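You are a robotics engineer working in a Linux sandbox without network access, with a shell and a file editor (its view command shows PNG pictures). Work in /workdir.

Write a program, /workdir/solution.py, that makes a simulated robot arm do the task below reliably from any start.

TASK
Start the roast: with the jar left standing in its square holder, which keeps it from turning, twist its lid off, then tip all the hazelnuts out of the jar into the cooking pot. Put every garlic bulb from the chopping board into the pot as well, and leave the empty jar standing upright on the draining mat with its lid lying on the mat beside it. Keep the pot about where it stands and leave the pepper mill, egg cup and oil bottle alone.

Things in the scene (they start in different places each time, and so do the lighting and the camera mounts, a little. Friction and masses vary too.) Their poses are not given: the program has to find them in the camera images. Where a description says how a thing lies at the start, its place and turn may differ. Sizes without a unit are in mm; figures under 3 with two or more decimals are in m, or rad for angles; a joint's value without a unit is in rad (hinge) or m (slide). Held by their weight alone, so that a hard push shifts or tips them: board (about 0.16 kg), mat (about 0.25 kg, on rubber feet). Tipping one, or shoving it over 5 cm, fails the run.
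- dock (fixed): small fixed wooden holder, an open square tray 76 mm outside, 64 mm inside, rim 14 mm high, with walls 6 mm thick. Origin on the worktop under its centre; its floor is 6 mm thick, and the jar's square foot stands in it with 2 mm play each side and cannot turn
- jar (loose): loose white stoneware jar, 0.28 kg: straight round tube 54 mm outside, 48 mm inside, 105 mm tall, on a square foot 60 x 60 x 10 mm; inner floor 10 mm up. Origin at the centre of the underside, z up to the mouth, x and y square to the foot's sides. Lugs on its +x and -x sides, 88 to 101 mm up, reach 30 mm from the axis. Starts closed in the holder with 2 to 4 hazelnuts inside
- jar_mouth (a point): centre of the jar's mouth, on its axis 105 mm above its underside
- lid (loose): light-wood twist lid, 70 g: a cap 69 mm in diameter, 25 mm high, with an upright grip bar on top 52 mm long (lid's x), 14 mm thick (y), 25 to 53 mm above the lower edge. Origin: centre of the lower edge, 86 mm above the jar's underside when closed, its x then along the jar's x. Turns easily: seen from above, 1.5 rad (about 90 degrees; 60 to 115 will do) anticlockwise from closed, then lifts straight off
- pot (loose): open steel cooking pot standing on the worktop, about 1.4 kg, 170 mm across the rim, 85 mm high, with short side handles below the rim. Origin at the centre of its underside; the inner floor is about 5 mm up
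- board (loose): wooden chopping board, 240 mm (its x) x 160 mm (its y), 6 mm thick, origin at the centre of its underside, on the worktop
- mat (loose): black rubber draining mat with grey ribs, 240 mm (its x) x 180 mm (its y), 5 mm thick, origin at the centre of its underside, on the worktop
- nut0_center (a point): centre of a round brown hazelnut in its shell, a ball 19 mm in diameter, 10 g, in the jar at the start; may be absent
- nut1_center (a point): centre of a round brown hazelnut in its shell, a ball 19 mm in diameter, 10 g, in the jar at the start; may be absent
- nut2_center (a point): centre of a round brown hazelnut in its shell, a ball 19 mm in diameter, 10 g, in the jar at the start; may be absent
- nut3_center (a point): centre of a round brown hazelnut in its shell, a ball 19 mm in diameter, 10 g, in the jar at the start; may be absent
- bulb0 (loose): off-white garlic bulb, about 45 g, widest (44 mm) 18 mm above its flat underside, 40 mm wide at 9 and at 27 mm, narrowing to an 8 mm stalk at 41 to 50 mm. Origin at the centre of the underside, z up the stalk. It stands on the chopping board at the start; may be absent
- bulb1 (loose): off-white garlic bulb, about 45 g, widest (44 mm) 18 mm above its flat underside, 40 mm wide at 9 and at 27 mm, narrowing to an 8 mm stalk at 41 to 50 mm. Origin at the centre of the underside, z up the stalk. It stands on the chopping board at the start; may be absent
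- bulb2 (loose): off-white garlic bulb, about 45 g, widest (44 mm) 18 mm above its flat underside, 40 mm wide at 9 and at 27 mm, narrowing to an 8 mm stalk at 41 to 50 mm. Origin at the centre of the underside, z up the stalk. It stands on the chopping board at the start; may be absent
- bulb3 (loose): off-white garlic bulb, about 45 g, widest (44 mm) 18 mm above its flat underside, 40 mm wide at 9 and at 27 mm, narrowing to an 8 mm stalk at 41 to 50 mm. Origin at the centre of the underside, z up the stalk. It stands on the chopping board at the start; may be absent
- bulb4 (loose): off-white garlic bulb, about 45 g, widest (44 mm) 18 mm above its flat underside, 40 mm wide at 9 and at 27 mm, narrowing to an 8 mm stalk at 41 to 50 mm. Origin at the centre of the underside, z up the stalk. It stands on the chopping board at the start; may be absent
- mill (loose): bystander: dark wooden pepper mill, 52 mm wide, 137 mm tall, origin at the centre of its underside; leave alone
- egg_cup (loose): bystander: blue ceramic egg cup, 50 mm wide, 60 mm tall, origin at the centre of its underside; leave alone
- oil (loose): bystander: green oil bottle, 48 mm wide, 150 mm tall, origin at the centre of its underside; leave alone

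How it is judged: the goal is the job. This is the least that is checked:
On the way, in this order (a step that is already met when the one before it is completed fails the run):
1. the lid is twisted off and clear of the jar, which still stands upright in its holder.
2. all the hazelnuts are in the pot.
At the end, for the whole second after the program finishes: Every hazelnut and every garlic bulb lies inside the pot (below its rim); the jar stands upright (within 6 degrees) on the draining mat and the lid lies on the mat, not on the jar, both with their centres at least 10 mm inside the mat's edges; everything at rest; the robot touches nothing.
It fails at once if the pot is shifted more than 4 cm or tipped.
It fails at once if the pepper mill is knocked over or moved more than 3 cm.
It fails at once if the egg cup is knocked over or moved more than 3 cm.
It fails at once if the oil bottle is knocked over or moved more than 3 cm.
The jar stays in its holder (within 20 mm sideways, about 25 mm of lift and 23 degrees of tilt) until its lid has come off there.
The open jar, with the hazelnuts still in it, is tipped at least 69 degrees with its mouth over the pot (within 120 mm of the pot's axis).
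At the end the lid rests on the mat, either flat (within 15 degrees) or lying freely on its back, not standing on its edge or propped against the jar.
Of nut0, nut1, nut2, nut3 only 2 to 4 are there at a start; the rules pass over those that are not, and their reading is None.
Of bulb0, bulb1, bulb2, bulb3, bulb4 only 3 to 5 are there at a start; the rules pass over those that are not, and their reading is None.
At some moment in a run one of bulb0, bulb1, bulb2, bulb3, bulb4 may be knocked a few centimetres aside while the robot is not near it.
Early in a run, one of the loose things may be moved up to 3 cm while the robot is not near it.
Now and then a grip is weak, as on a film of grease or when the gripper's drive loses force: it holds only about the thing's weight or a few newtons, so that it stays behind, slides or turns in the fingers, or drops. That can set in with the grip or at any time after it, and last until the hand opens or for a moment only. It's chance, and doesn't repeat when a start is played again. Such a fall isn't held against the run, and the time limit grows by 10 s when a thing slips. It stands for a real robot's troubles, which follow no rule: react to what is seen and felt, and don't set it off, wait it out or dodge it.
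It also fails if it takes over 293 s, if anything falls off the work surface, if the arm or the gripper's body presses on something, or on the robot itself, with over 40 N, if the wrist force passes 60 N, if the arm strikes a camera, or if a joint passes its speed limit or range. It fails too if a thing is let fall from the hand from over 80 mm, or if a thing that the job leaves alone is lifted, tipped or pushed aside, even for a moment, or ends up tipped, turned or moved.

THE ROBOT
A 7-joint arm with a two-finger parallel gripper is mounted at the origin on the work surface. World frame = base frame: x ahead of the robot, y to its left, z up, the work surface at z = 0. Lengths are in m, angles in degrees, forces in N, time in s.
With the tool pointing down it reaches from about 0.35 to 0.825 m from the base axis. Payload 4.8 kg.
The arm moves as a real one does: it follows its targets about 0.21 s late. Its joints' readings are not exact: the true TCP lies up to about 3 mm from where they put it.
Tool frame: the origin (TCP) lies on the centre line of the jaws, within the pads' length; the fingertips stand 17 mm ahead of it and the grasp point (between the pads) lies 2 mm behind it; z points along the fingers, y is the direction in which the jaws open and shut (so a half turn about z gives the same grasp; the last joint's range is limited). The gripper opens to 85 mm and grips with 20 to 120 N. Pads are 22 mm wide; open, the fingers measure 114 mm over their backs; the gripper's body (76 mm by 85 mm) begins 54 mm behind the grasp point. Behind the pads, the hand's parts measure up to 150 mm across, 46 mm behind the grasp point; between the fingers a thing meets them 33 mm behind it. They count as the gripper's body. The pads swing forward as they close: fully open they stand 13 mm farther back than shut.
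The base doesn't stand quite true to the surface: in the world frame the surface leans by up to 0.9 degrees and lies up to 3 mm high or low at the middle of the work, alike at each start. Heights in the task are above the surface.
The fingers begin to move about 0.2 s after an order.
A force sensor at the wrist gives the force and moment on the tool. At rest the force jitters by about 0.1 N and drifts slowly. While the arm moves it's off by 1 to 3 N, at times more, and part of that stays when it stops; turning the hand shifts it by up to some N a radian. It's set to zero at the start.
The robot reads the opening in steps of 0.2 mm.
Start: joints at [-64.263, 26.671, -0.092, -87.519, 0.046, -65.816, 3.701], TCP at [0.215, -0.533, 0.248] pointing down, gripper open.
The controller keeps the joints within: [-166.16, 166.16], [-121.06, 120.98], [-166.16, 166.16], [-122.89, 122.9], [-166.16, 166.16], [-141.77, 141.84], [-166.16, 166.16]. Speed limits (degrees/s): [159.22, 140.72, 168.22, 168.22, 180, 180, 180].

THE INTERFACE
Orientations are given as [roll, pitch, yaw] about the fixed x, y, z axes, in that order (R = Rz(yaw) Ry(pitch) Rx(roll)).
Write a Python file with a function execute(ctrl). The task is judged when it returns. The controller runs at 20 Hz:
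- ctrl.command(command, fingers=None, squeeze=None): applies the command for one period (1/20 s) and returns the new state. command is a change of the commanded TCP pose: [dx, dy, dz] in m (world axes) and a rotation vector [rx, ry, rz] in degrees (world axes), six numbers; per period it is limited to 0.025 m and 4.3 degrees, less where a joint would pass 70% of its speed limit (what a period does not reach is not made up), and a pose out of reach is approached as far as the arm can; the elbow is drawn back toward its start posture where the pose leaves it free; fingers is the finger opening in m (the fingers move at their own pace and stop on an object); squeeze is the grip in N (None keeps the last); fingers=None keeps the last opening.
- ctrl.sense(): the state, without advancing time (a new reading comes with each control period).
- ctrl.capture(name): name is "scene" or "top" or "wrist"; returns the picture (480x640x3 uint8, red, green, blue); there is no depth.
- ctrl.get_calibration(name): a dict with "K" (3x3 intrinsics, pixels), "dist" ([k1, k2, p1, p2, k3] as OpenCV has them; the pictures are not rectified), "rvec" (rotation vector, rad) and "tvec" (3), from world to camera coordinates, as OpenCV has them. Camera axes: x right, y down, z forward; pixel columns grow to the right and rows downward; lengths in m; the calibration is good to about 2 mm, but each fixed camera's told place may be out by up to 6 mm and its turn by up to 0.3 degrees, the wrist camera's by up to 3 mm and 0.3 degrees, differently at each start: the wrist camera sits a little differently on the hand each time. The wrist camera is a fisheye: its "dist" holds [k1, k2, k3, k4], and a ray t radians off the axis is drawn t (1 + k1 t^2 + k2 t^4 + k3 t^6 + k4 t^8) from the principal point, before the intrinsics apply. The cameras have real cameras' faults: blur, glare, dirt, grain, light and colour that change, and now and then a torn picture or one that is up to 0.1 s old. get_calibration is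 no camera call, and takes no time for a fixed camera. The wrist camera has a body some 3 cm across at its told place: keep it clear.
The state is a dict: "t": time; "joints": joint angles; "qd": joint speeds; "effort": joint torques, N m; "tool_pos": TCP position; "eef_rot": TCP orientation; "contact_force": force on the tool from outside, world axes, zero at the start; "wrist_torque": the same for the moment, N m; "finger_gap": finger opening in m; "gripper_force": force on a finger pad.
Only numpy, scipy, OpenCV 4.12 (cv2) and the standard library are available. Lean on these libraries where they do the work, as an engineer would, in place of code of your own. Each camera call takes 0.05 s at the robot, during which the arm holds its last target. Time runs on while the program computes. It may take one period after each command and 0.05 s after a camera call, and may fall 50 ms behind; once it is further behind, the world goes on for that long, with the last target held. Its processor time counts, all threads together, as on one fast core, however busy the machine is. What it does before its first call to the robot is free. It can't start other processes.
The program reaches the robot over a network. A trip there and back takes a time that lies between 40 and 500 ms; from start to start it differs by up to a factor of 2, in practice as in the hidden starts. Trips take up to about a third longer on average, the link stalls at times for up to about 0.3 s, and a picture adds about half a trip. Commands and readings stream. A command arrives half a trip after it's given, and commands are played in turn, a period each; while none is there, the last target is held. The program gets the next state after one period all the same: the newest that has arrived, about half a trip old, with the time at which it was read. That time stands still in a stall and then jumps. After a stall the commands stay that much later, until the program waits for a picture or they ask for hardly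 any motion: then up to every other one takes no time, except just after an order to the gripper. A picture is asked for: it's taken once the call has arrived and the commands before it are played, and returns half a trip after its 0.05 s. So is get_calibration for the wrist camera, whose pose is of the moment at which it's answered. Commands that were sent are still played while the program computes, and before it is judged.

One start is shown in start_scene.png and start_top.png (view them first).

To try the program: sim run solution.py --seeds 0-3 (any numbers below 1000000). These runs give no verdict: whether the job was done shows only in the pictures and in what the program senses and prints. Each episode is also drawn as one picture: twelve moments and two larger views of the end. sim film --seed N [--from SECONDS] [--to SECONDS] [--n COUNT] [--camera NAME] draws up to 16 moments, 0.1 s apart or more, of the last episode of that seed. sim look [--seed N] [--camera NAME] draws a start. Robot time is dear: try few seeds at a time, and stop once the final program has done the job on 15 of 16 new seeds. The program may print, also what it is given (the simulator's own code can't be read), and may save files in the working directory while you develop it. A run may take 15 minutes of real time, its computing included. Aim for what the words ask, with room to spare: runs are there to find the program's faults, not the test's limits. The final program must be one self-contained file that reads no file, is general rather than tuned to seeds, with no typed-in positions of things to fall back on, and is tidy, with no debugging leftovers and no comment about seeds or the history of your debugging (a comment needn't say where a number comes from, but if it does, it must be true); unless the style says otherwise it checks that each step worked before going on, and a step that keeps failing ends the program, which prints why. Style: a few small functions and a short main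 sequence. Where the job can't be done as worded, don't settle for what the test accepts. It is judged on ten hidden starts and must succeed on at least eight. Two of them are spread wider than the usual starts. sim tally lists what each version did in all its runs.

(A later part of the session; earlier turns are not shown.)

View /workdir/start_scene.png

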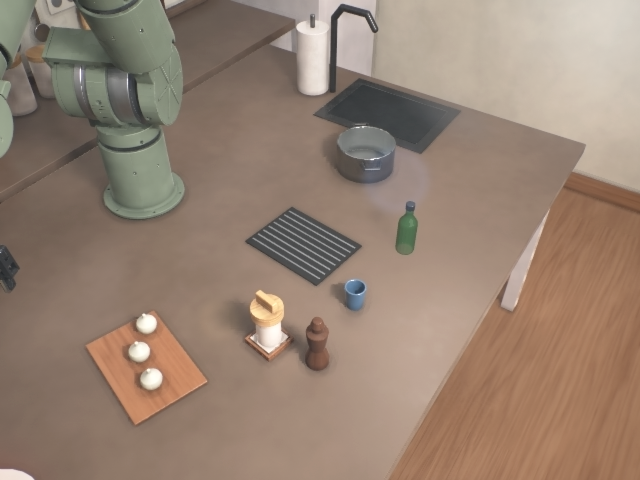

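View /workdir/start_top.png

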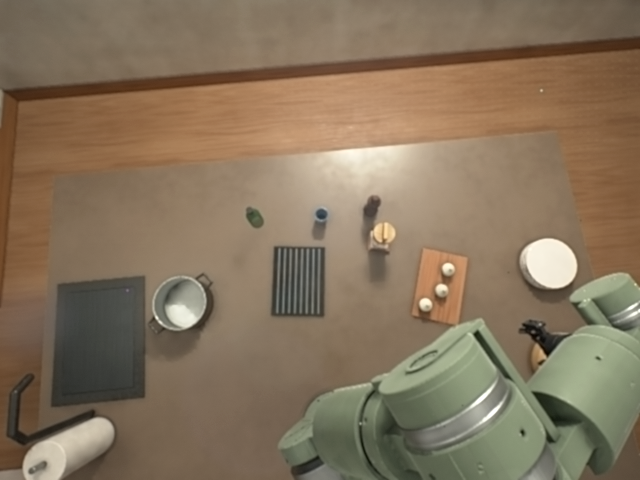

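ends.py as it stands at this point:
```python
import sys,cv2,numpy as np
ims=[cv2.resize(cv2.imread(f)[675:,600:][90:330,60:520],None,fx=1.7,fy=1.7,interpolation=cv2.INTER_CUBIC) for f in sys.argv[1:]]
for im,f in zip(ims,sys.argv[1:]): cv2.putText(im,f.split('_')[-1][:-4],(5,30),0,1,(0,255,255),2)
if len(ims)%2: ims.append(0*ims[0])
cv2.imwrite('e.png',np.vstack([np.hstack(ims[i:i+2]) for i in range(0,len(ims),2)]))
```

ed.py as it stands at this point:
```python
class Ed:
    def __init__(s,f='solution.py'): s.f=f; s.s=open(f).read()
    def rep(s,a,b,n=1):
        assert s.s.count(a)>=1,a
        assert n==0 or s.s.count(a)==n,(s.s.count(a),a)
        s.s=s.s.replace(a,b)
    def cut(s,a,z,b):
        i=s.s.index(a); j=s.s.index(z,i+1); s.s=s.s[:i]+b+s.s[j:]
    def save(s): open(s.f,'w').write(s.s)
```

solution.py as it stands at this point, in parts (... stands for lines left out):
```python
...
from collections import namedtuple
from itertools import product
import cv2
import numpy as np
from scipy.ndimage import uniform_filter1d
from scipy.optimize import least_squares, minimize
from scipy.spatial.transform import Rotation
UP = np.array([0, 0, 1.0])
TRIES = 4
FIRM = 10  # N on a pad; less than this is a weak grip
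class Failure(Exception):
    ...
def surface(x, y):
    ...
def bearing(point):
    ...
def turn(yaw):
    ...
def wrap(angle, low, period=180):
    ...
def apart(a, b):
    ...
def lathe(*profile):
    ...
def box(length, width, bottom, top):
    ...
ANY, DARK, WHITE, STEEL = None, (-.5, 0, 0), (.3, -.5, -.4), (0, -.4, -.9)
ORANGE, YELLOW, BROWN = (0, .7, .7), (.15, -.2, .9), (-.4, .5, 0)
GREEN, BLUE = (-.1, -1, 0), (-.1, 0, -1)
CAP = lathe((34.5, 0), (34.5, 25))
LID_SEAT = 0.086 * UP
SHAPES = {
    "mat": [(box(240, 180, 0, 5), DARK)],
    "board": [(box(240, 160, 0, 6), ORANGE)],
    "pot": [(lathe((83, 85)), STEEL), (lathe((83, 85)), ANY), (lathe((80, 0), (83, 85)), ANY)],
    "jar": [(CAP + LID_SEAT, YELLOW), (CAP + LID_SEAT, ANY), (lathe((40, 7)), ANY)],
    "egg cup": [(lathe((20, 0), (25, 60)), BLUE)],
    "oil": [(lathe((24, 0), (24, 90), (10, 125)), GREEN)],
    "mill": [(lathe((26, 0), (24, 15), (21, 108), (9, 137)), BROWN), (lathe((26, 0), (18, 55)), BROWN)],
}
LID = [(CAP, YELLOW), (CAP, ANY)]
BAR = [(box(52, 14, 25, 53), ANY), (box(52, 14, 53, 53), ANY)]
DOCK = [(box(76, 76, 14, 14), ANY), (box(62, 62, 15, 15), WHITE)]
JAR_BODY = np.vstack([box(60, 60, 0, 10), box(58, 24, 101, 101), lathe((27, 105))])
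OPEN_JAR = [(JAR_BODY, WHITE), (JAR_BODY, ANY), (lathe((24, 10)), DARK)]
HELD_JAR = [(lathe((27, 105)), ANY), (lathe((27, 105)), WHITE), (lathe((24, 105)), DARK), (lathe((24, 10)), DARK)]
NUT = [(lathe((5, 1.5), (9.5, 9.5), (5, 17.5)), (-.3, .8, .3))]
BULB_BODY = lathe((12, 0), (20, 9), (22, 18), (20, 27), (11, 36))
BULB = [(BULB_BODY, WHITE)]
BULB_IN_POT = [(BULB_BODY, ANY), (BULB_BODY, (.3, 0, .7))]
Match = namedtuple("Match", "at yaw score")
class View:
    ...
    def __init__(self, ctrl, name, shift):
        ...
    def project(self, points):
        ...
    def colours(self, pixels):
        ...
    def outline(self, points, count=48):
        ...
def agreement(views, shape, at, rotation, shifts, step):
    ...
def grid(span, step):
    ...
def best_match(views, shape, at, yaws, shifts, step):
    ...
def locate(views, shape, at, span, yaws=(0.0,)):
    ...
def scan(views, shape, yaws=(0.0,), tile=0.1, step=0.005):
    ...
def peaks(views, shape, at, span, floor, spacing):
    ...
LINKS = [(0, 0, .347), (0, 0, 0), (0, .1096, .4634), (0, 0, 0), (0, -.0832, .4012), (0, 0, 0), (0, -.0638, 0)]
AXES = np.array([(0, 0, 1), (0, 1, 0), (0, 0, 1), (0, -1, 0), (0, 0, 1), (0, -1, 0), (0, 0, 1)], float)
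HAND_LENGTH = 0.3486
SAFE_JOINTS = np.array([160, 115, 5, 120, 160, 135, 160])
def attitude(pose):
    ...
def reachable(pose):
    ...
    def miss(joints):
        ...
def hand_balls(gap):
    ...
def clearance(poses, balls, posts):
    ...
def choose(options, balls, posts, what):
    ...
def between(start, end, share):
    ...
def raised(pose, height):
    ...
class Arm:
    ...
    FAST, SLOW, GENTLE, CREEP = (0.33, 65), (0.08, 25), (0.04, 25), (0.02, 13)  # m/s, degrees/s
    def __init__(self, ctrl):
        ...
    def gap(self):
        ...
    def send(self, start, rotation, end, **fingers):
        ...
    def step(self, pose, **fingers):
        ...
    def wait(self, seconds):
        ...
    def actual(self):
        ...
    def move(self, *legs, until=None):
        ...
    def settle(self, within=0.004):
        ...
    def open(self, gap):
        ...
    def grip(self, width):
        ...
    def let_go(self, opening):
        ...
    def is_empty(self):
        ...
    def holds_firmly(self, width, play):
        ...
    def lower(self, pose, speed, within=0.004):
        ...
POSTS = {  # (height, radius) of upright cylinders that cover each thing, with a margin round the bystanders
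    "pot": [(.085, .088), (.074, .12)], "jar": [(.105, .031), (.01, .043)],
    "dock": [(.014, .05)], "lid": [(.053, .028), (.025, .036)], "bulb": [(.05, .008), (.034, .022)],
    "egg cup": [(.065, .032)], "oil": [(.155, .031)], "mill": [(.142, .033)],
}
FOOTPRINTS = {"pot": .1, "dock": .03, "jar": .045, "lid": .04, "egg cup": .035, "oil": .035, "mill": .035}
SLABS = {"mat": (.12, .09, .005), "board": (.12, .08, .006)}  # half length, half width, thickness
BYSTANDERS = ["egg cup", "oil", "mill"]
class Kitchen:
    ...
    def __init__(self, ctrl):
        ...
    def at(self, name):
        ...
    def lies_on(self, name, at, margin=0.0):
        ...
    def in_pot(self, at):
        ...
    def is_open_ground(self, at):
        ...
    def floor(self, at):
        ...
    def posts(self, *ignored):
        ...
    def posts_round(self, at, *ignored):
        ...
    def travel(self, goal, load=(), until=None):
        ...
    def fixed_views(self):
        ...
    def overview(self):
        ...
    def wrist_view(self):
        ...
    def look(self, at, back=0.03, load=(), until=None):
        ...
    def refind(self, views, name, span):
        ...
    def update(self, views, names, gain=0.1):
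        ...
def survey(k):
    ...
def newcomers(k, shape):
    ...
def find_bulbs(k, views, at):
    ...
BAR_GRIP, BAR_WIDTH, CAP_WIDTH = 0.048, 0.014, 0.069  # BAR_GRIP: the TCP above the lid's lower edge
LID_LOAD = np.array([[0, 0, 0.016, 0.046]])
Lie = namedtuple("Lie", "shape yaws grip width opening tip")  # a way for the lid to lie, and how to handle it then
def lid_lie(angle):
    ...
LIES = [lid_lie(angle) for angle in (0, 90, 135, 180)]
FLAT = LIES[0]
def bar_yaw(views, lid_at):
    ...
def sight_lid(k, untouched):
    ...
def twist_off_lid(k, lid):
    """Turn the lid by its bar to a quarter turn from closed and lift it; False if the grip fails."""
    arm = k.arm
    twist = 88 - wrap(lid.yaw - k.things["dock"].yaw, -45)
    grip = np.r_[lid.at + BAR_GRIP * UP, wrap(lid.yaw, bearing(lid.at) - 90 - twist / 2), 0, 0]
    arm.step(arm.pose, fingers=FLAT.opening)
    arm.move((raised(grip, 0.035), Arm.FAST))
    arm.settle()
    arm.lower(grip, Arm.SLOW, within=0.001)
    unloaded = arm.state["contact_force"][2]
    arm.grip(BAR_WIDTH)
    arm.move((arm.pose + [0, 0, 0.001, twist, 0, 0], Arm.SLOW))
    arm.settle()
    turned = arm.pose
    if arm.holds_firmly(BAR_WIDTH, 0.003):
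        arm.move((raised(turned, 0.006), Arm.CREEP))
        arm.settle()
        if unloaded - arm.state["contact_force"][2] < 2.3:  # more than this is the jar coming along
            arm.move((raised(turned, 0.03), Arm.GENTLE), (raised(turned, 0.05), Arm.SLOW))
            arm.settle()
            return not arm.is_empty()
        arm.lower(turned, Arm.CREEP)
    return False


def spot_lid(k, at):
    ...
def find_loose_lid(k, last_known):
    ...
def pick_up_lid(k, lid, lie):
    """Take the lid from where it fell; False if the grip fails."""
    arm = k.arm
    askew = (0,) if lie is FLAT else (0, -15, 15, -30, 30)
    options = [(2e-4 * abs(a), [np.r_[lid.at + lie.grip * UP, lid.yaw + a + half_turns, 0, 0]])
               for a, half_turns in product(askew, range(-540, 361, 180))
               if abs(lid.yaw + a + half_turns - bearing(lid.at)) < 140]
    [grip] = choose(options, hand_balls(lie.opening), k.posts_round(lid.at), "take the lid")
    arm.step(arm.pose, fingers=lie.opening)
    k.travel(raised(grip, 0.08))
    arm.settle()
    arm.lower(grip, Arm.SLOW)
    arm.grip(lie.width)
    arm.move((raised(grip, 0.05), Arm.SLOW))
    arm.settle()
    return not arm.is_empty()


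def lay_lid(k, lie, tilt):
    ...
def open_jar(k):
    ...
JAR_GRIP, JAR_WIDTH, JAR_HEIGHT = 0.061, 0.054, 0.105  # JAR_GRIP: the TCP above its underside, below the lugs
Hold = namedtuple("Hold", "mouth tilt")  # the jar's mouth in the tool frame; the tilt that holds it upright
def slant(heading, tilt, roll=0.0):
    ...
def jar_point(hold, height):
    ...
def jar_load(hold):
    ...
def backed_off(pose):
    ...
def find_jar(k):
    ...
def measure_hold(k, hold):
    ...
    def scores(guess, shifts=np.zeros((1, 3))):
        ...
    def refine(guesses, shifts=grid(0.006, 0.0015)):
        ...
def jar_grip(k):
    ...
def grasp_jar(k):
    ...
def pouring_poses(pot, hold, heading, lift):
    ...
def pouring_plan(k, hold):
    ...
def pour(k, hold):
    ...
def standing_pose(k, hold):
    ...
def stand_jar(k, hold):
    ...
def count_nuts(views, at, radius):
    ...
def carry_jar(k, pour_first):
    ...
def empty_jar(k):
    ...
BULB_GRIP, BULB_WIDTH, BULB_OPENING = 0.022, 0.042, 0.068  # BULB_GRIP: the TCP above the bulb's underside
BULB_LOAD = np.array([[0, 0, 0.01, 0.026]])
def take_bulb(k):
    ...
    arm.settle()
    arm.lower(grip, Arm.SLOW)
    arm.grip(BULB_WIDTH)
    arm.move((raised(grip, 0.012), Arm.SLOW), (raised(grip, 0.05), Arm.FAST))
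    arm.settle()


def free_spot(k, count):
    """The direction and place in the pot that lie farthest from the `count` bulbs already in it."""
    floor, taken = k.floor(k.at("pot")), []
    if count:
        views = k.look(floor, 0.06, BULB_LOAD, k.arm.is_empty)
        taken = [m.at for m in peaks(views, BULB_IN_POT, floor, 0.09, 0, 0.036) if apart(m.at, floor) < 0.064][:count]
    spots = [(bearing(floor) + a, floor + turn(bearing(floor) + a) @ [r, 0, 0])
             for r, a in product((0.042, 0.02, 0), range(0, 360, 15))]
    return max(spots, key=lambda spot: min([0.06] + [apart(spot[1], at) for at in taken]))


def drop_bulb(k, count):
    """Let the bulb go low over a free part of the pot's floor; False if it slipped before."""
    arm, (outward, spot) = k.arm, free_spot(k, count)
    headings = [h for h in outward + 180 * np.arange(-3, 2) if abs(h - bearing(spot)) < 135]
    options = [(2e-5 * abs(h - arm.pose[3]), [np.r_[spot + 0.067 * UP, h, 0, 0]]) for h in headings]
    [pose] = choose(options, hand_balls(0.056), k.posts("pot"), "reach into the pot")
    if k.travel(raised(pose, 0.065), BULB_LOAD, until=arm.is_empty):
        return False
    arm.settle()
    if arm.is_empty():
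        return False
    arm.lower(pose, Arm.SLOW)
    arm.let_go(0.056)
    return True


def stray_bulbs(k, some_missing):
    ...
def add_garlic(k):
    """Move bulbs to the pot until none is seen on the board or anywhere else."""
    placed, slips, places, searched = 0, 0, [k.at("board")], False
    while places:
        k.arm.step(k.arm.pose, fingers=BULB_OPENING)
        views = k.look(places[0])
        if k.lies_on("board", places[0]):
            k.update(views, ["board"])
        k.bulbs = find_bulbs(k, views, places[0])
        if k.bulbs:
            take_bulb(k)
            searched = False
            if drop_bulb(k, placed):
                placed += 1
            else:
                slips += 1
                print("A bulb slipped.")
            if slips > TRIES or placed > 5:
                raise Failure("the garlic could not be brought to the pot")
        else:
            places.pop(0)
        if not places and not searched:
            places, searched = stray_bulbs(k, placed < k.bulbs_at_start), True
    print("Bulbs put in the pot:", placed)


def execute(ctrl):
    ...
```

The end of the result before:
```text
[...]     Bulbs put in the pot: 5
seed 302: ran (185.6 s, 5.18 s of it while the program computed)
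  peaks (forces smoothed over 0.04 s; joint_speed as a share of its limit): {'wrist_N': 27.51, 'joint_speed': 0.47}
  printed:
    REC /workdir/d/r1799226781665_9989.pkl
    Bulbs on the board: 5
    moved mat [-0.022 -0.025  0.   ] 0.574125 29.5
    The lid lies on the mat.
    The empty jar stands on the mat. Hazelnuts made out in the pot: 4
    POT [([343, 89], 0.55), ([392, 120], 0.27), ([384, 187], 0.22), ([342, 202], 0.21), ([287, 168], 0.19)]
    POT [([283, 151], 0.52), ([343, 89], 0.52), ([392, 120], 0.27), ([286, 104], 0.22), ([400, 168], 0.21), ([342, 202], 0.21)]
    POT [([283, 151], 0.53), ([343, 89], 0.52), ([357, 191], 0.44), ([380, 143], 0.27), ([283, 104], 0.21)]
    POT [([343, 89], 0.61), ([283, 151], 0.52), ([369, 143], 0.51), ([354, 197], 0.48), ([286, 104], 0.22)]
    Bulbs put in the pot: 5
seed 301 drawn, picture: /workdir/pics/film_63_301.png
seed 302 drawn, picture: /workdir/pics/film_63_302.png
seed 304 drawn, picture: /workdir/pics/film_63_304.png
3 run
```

```bash
cd /workdir; python3 ends.py pics/film_63_*; python3 - <<'E'
import pickle,glob,cv2,numpy as np
rows=[]
for f in sorted(glob.glob('d/r17992267816*')+glob.glob('d/r17992267815*')):
    log,pics=pickle.load(open(f,'rb')); P=[p for p in pics if p[0]=='wrist' and .03<p[3]['finger_gap']<.044 and p[3]['t']>90]
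    rows.append(np.hstack([p[1][10:270,200:470,::-1] for p in P[-4:]]))
e=cv2.imread('e.png'); m=np.vstack(rows); m=cv2.resize(m,(e.shape[1],int(m.shape[0]*e.shape[1]/m.shape[1]))); cv2.imwrite('e.png',np.vstack([m,e]))
E
```

View /workdir/e.png

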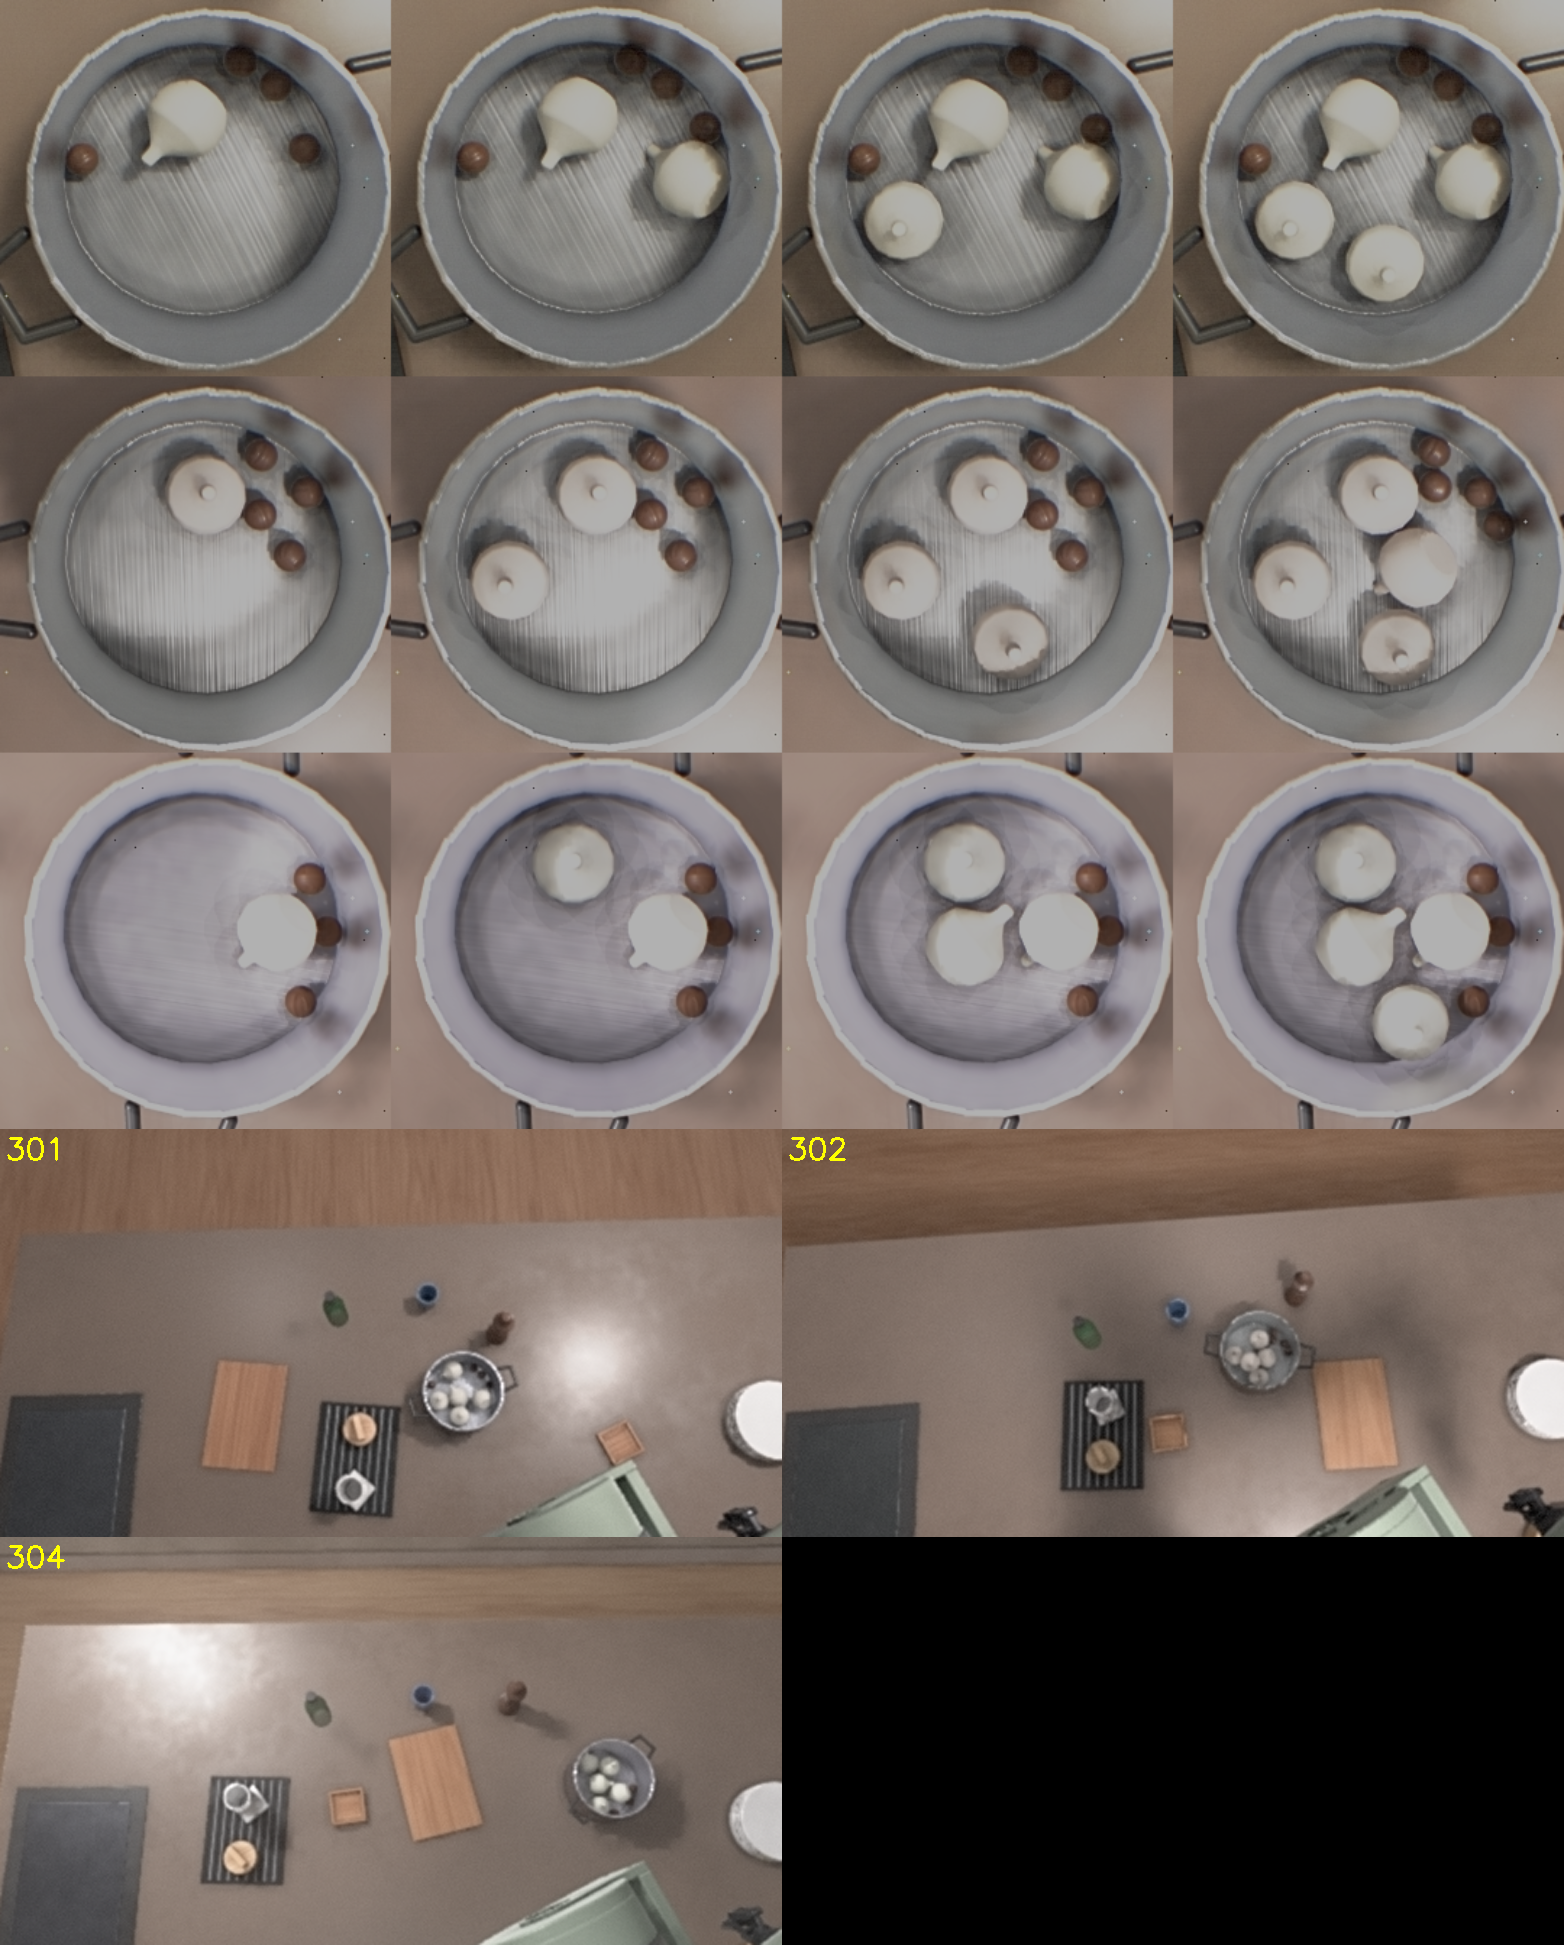

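```bash
cd /workdir; cat > edit12.py <<'E'
from ed import Ed
e=Ed()
e.cut('def free_spot(','    spots = [(bearing(floor)','''def bulbs_in_pot(k, load=(), until=None):
    floor = k.floor(k.at("pot"))
    views = k.look(floor, 0.06, load, until)
    return [m.at for m in peaks(views, BULB_IN_POT, floor, 0.09, 0.33, 0.036) if apart(m.at, floor) < 0.064]


def free_spot(k, taken):
    """The outward direction and the place of a spot on the pot's floor that lies clear of the taken ones."""
    floor = k.floor(k.at("pot"))
''')
e.rep('def drop_bulb(k, count):','def drop_bulb(k, first):')
e.rep('''    arm, (outward, spot) = k.arm, free_spot(k, count)
''','''    arm = k.arm
    outward, spot = free_spot(k, [] if first else bulbs_in_pot(k, BULB_LOAD, arm.is_empty))
''')
e.rep('drop_bulb(k, placed)','drop_bulb(k, first=placed == 0)')
e.rep('''    print("Bulbs put in the pot:", placed)''','''    print(f"Bulbs put in the pot: {placed}; made out in it: {len(bulbs_in_pot(k))}")''')
e.save()
E
python3 edit12.py; awk 'length>120{print FNR}' solution.py; sed -n '/^# -* the garlic/,$p' solution.py; md5sum solution.py; cat > ends.py <<'E'
import sys,cv2,numpy as np
ims=[]
for f in sys.argv[1:]:
    a=cv2.imread(f)[675:]; im=np.hstack([a[0:300,140:500],cv2.resize(a[:,600:][90:330,60:520],(575,300),interpolation=cv2.INTER_CUBIC)])
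    cv2.putText(im,f.split('_')[-1][:-4],(5,30),0,1,(0,255,255),2); ims.append(im)
if len(ims)%2: ims.append(0*ims[0])
cv2.imwrite('e.png',np.vstack([np.hstack(ims[i:i+2]) for i in range(0,len(ims),2)]))
E
sim run solution.py --seeds 400-403 | tee g1.txt | grep -v "drawn\|printed"; sim run solution.py --seeds 404-407 | tee g2.txt | grep -v "drawn\|printed"; python3 ends.py $(for i in 0 1 2 3 4 5 6 7; do ls pics/film_*_40$i.png; done)
```

View /workdir/e.png

```text
# ---------------------------------------------------------------- the garlic

BULB_GRIP, BULB_WIDTH, BULB_OPENING = 0.022, 0.042, 0.068  # BULB_GRIP: the TCP above the bulb's underside
BULB_LOAD = np.array([[0, 0, 0.01, 0.026]])


def take_bulb(k):
    """Grip the bulb that stands freest and lift it."""
    arm, posts = k.arm, k.posts()
    bulb = max(k.bulbs, key=lambda at: min(apart(at, post) - post[3] for post in posts if apart(at, post) > 0))
    k.bulbs = [other for other in k.bulbs if other is not bulb]
    options = [(3e-5 * abs(side) + 6e-4 * tilt, [np.r_[bulb + BULB_GRIP * UP, bearing(bulb) + side, tilt, 0]])
               for side, tilt in product(range(-135, 136, 15), (0, 20))]
    [grip] = choose(options, hand_balls(BULB_OPENING), k.posts(), "take a bulb")
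    k.travel(raised(grip, 0.055))
    arm.settle()
    arm.lower(grip, Arm.SLOW)
    arm.grip(BULB_WIDTH)
    arm.move((raised(grip, 0.012), Arm.SLOW), (raised(grip, 0.05), Arm.FAST))
    arm.settle()


def bulbs_in_pot(k, load=(), until=None):
    floor = k.floor(k.at("pot"))
    views = k.look(floor, 0.06, load, until)
    return [m.at for m in peaks(views, BULB_IN_POT, floor, 0.09, 0.33, 0.036) if apart(m.at, floor) < 0.064]


def free_spot(k, taken):
    """The outward direction and the place of a spot on the pot's floor that lies clear of the taken ones."""
    floor = k.floor(k.at("pot"))
    spots = [(bearing(floor) + a, floor + turn(bearing(floor) + a) @ [r, 0, 0])
             for r, a in product((0.042, 0.02, 0), range(0, 360, 15))]
    return max(spots, key=lambda spot: min([0.06] + [apart(spot[1], at) for at in taken]))


def drop_bulb(k, first):
    """Let the bulb go low over a free part of the pot's floor; False if it slipped before."""
    arm = k.arm
    outward, spot = free_spot(k, [] if first else bulbs_in_pot(k, BULB_LOAD, arm.is_empty))
    headings = [h for h in outward + 180 * np.arange(-3, 2) if abs(h - bearing(spot)) < 135]
    options = [(2e-5 * abs(h - arm.pose[3]), [np.r_[spot + 0.067 * UP, h, 0, 0]]) for h in headings]
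    [pose] = choose(options, hand_balls(0.056), k.posts("pot"), "reach into the pot")
    if k.travel(raised(pose, 0.065), BULB_LOAD, until=arm.is_empty):
        return False
    arm.settle()
    if arm.is_empty():
        return False
    arm.lower(pose, Arm.SLOW)
    arm.let_go(0.056)
    return True


def stray_bulbs(k, some_missing):
    """Places anywhere on the worktop where the fixed cameras seem to show a bulb."""
    matches = [m for m in scan(k.overview(), BULB, step=0.004) if k.is_open_ground(m.at)]
    return [m.at for m in matches[:3] if m.score > (0.33 if some_missing else 0.5)]


def add_garlic(k):
    """Move bulbs to the pot until none is seen on the board or anywhere else."""
    placed, slips, places, searched = 0, 0, [k.at("board")], False
    while places:
        k.arm.step(k.arm.pose, fingers=BULB_OPENING)
        views = k.look(places[0])
        if k.lies_on("board", places[0]):
            k.update(views, ["board"])
        k.bulbs = find_bulbs(k, views, places[0])
        if k.bulbs:
            take_bulb(k)
            searched = False
            if drop_bulb(k, first=placed == 0):
                placed += 1
            else:
                slips += 1
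                print("A bulb slipped.")
            if slips > TRIES or placed > 5:
                raise Failure("the garlic could not be brought to the pot")
        else:
            places.pop(0)
        if not places and not searched:
            places, searched = stray_bulbs(k, placed < k.bulbs_at_start), True
    print(f"Bulbs put in the pot: {placed}; made out in it: {len(bulbs_in_pot(k))}")


def execute(ctrl):
    cv2.setNumThreads(1)
    k = Kitchen(ctrl)
    try:
        survey(k)
        open_jar(k)
        empty_jar(k)
        add_garlic(k)
    except Failure as failure:
        print("Stopped:", failure)
818599692ecce64b24d056e29b99c1e5  solution.py
seed 400: ran (54.65 s, 5.97 s of it while the program computed)
  peaks (forces smoothed over 0.04 s; joint_speed as a share of its limit): {'wrist_N': 11.25, 'joint_speed': 0.54}
    Bulbs on the board: 3
    The lid lies on the mat.
    Stopped: the jar is not to be seen standing upright
seed 401: ran (157.24 s, 5.81 s of it while the program computed)
  peaks (forces smoothed over 0.04 s; joint_speed as a share of its limit): {'wrist_N': 31.39, 'joint_speed': 0.35}
    Bulbs on the board: 3
    The lid lies on the mat.
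    The empty jar stands on the mat. Hazelnuts made out in the pot: 3
    Bulbs put in the pot: 3; made out in it: 3
seed 402: ran (165.6 s, 5.97 s of it while the program computed)
  peaks (forces smoothed over 0.04 s; joint_speed as a share of its limit): {'wrist_N': 31.98, 'joint_speed': 0.4}
    Bulbs on the board: 3
    The lid lies on the mat.
    The empty jar stands on the mat. Hazelnuts made out in the pot: 4
    Bulbs put in the pot: 3; made out in it: 3
seed 403: ran (197.02 s, 6.41 s of it while the program computed)
  peaks (forces smoothed over 0.04 s; joint_speed as a share of its limit): {'wrist_N': 25.9, 'joint_speed': 0.52}
    Bulbs on the board: 4
    The lid lies on the mat.
    The empty jar stands on the mat. Hazelnuts made out in the pot: 3
    A bulb slipped.
    Bulbs put in the pot: 4; made out in it: 3
4 run
seed 404: ran (43.28 s, 4.68 s of it while the program computed)
  peaks (forces smoothed over 0.04 s; joint_speed as a share of its limit): {'wrist_N': 1.18, 'joint_speed': 0.34}
    Bulbs on the board: 5
    Stopped: there is no room for the hand to take the lid
seed 405: ran (182.33 s, 5.88 s of it while the program computed)
  peaks (forces smoothed over 0.04 s; joint_speed as a share of its limit): {'wrist_N': 25.43, 'joint_speed': 0.41}
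    Bulbs on the board: 4
    The lid lies on the mat.
    The empty jar stands on the mat. Hazelnuts made out in the pot: 3
    Bulbs put in the pot: 4; made out in it: 4
seed 406: ran (176.38 s, 5.7 s of it while the program computed)
  peaks (forces smoothed over 0.04 s; joint_speed as a share of its limit): {'wrist_N': 30.25, 'joint_speed': 0.51}
    Bulbs on the board: 4
    The lid lies on the mat.
    The empty jar stands on the mat. Hazelnuts made out in the pot: 1
    Bulbs put in the pot: 4; made out in it: 4
seed 407: ran (158.47 s, 5.75 s of it while the program computed)
  peaks (forces smoothed over 0.04 s; joint_speed as a share of its limit): {'wrist_N': 16.7, 'joint_speed': 0.43}
    Bulbs on the board: 3
    The lid lies on the mat.
    The empty jar stands on the mat. Hazelnuts made out in the pot: 4
    Bulbs put in the pot: 3; made out in it: 3
4 run
```

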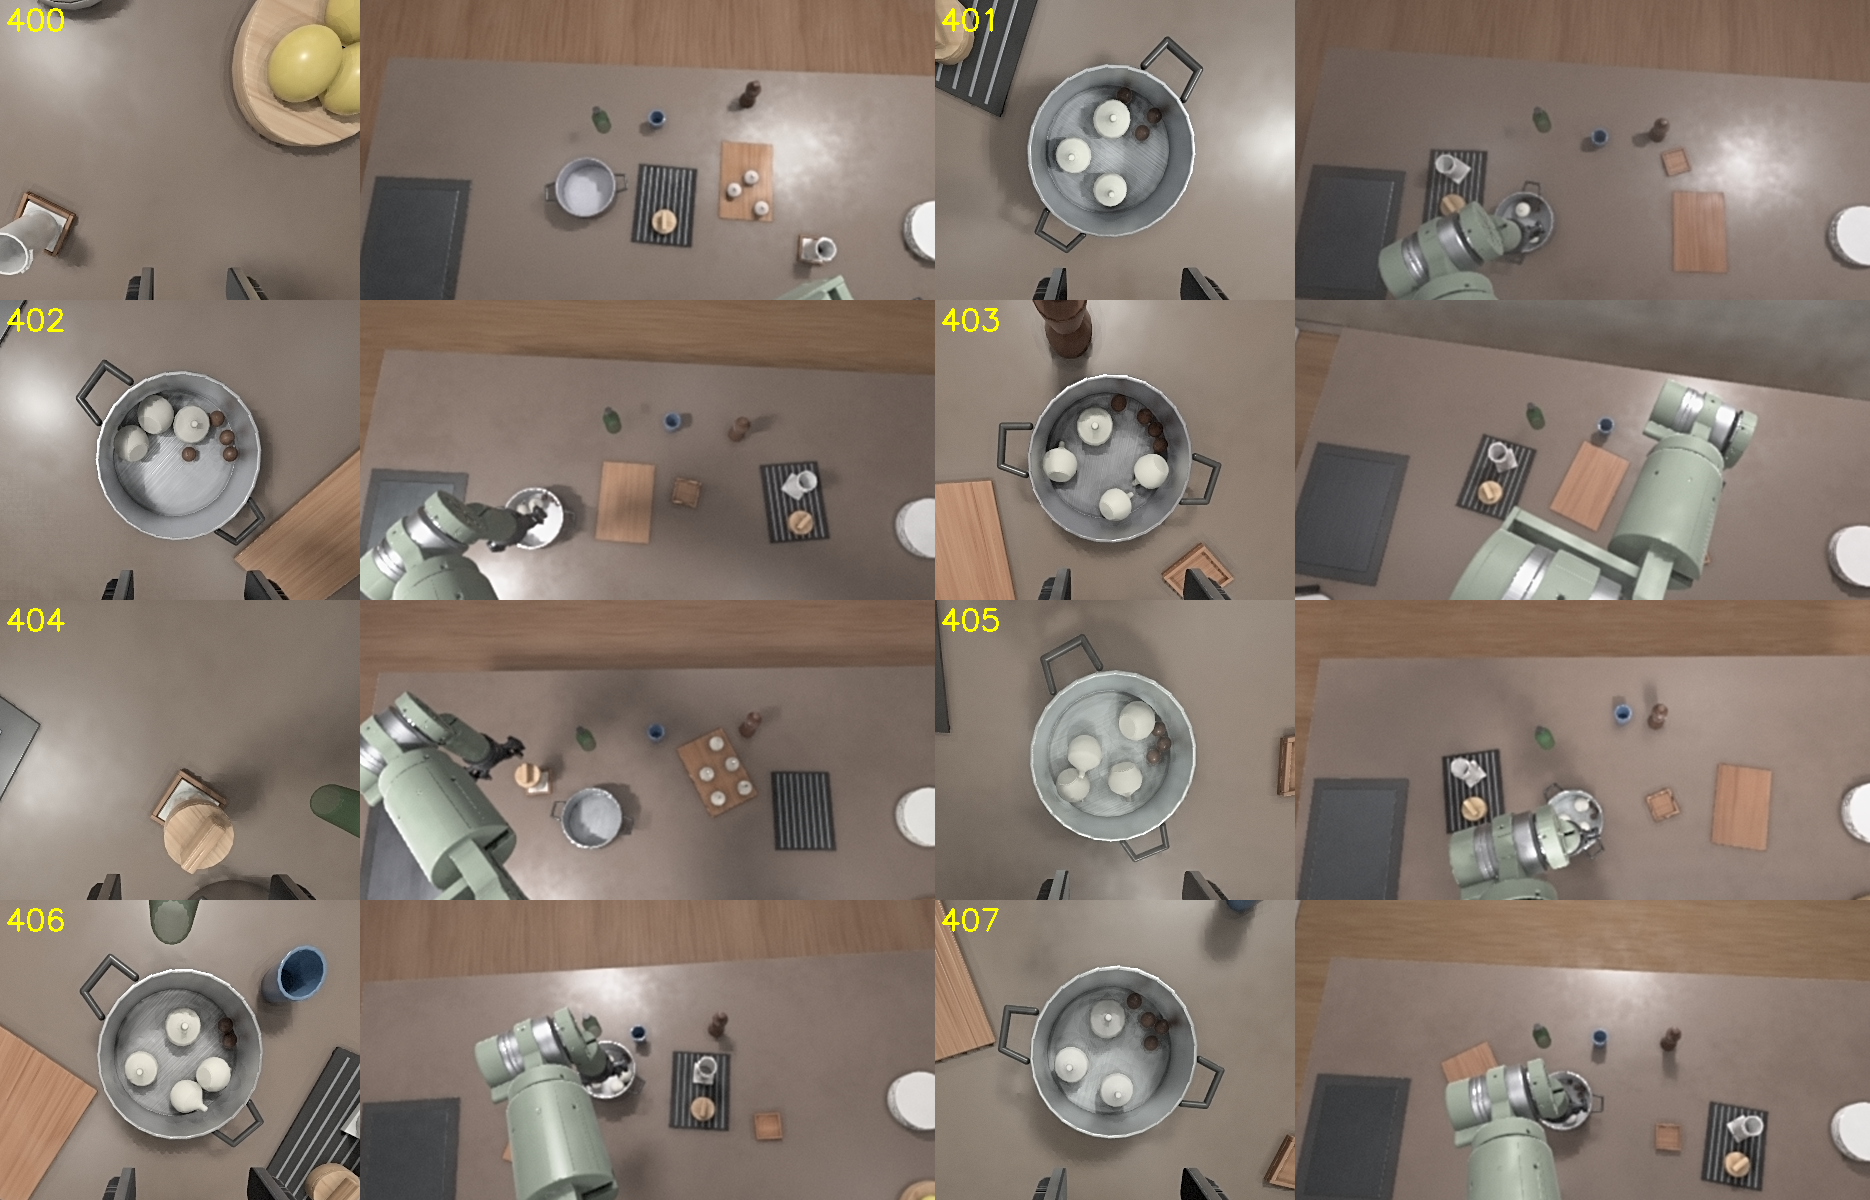

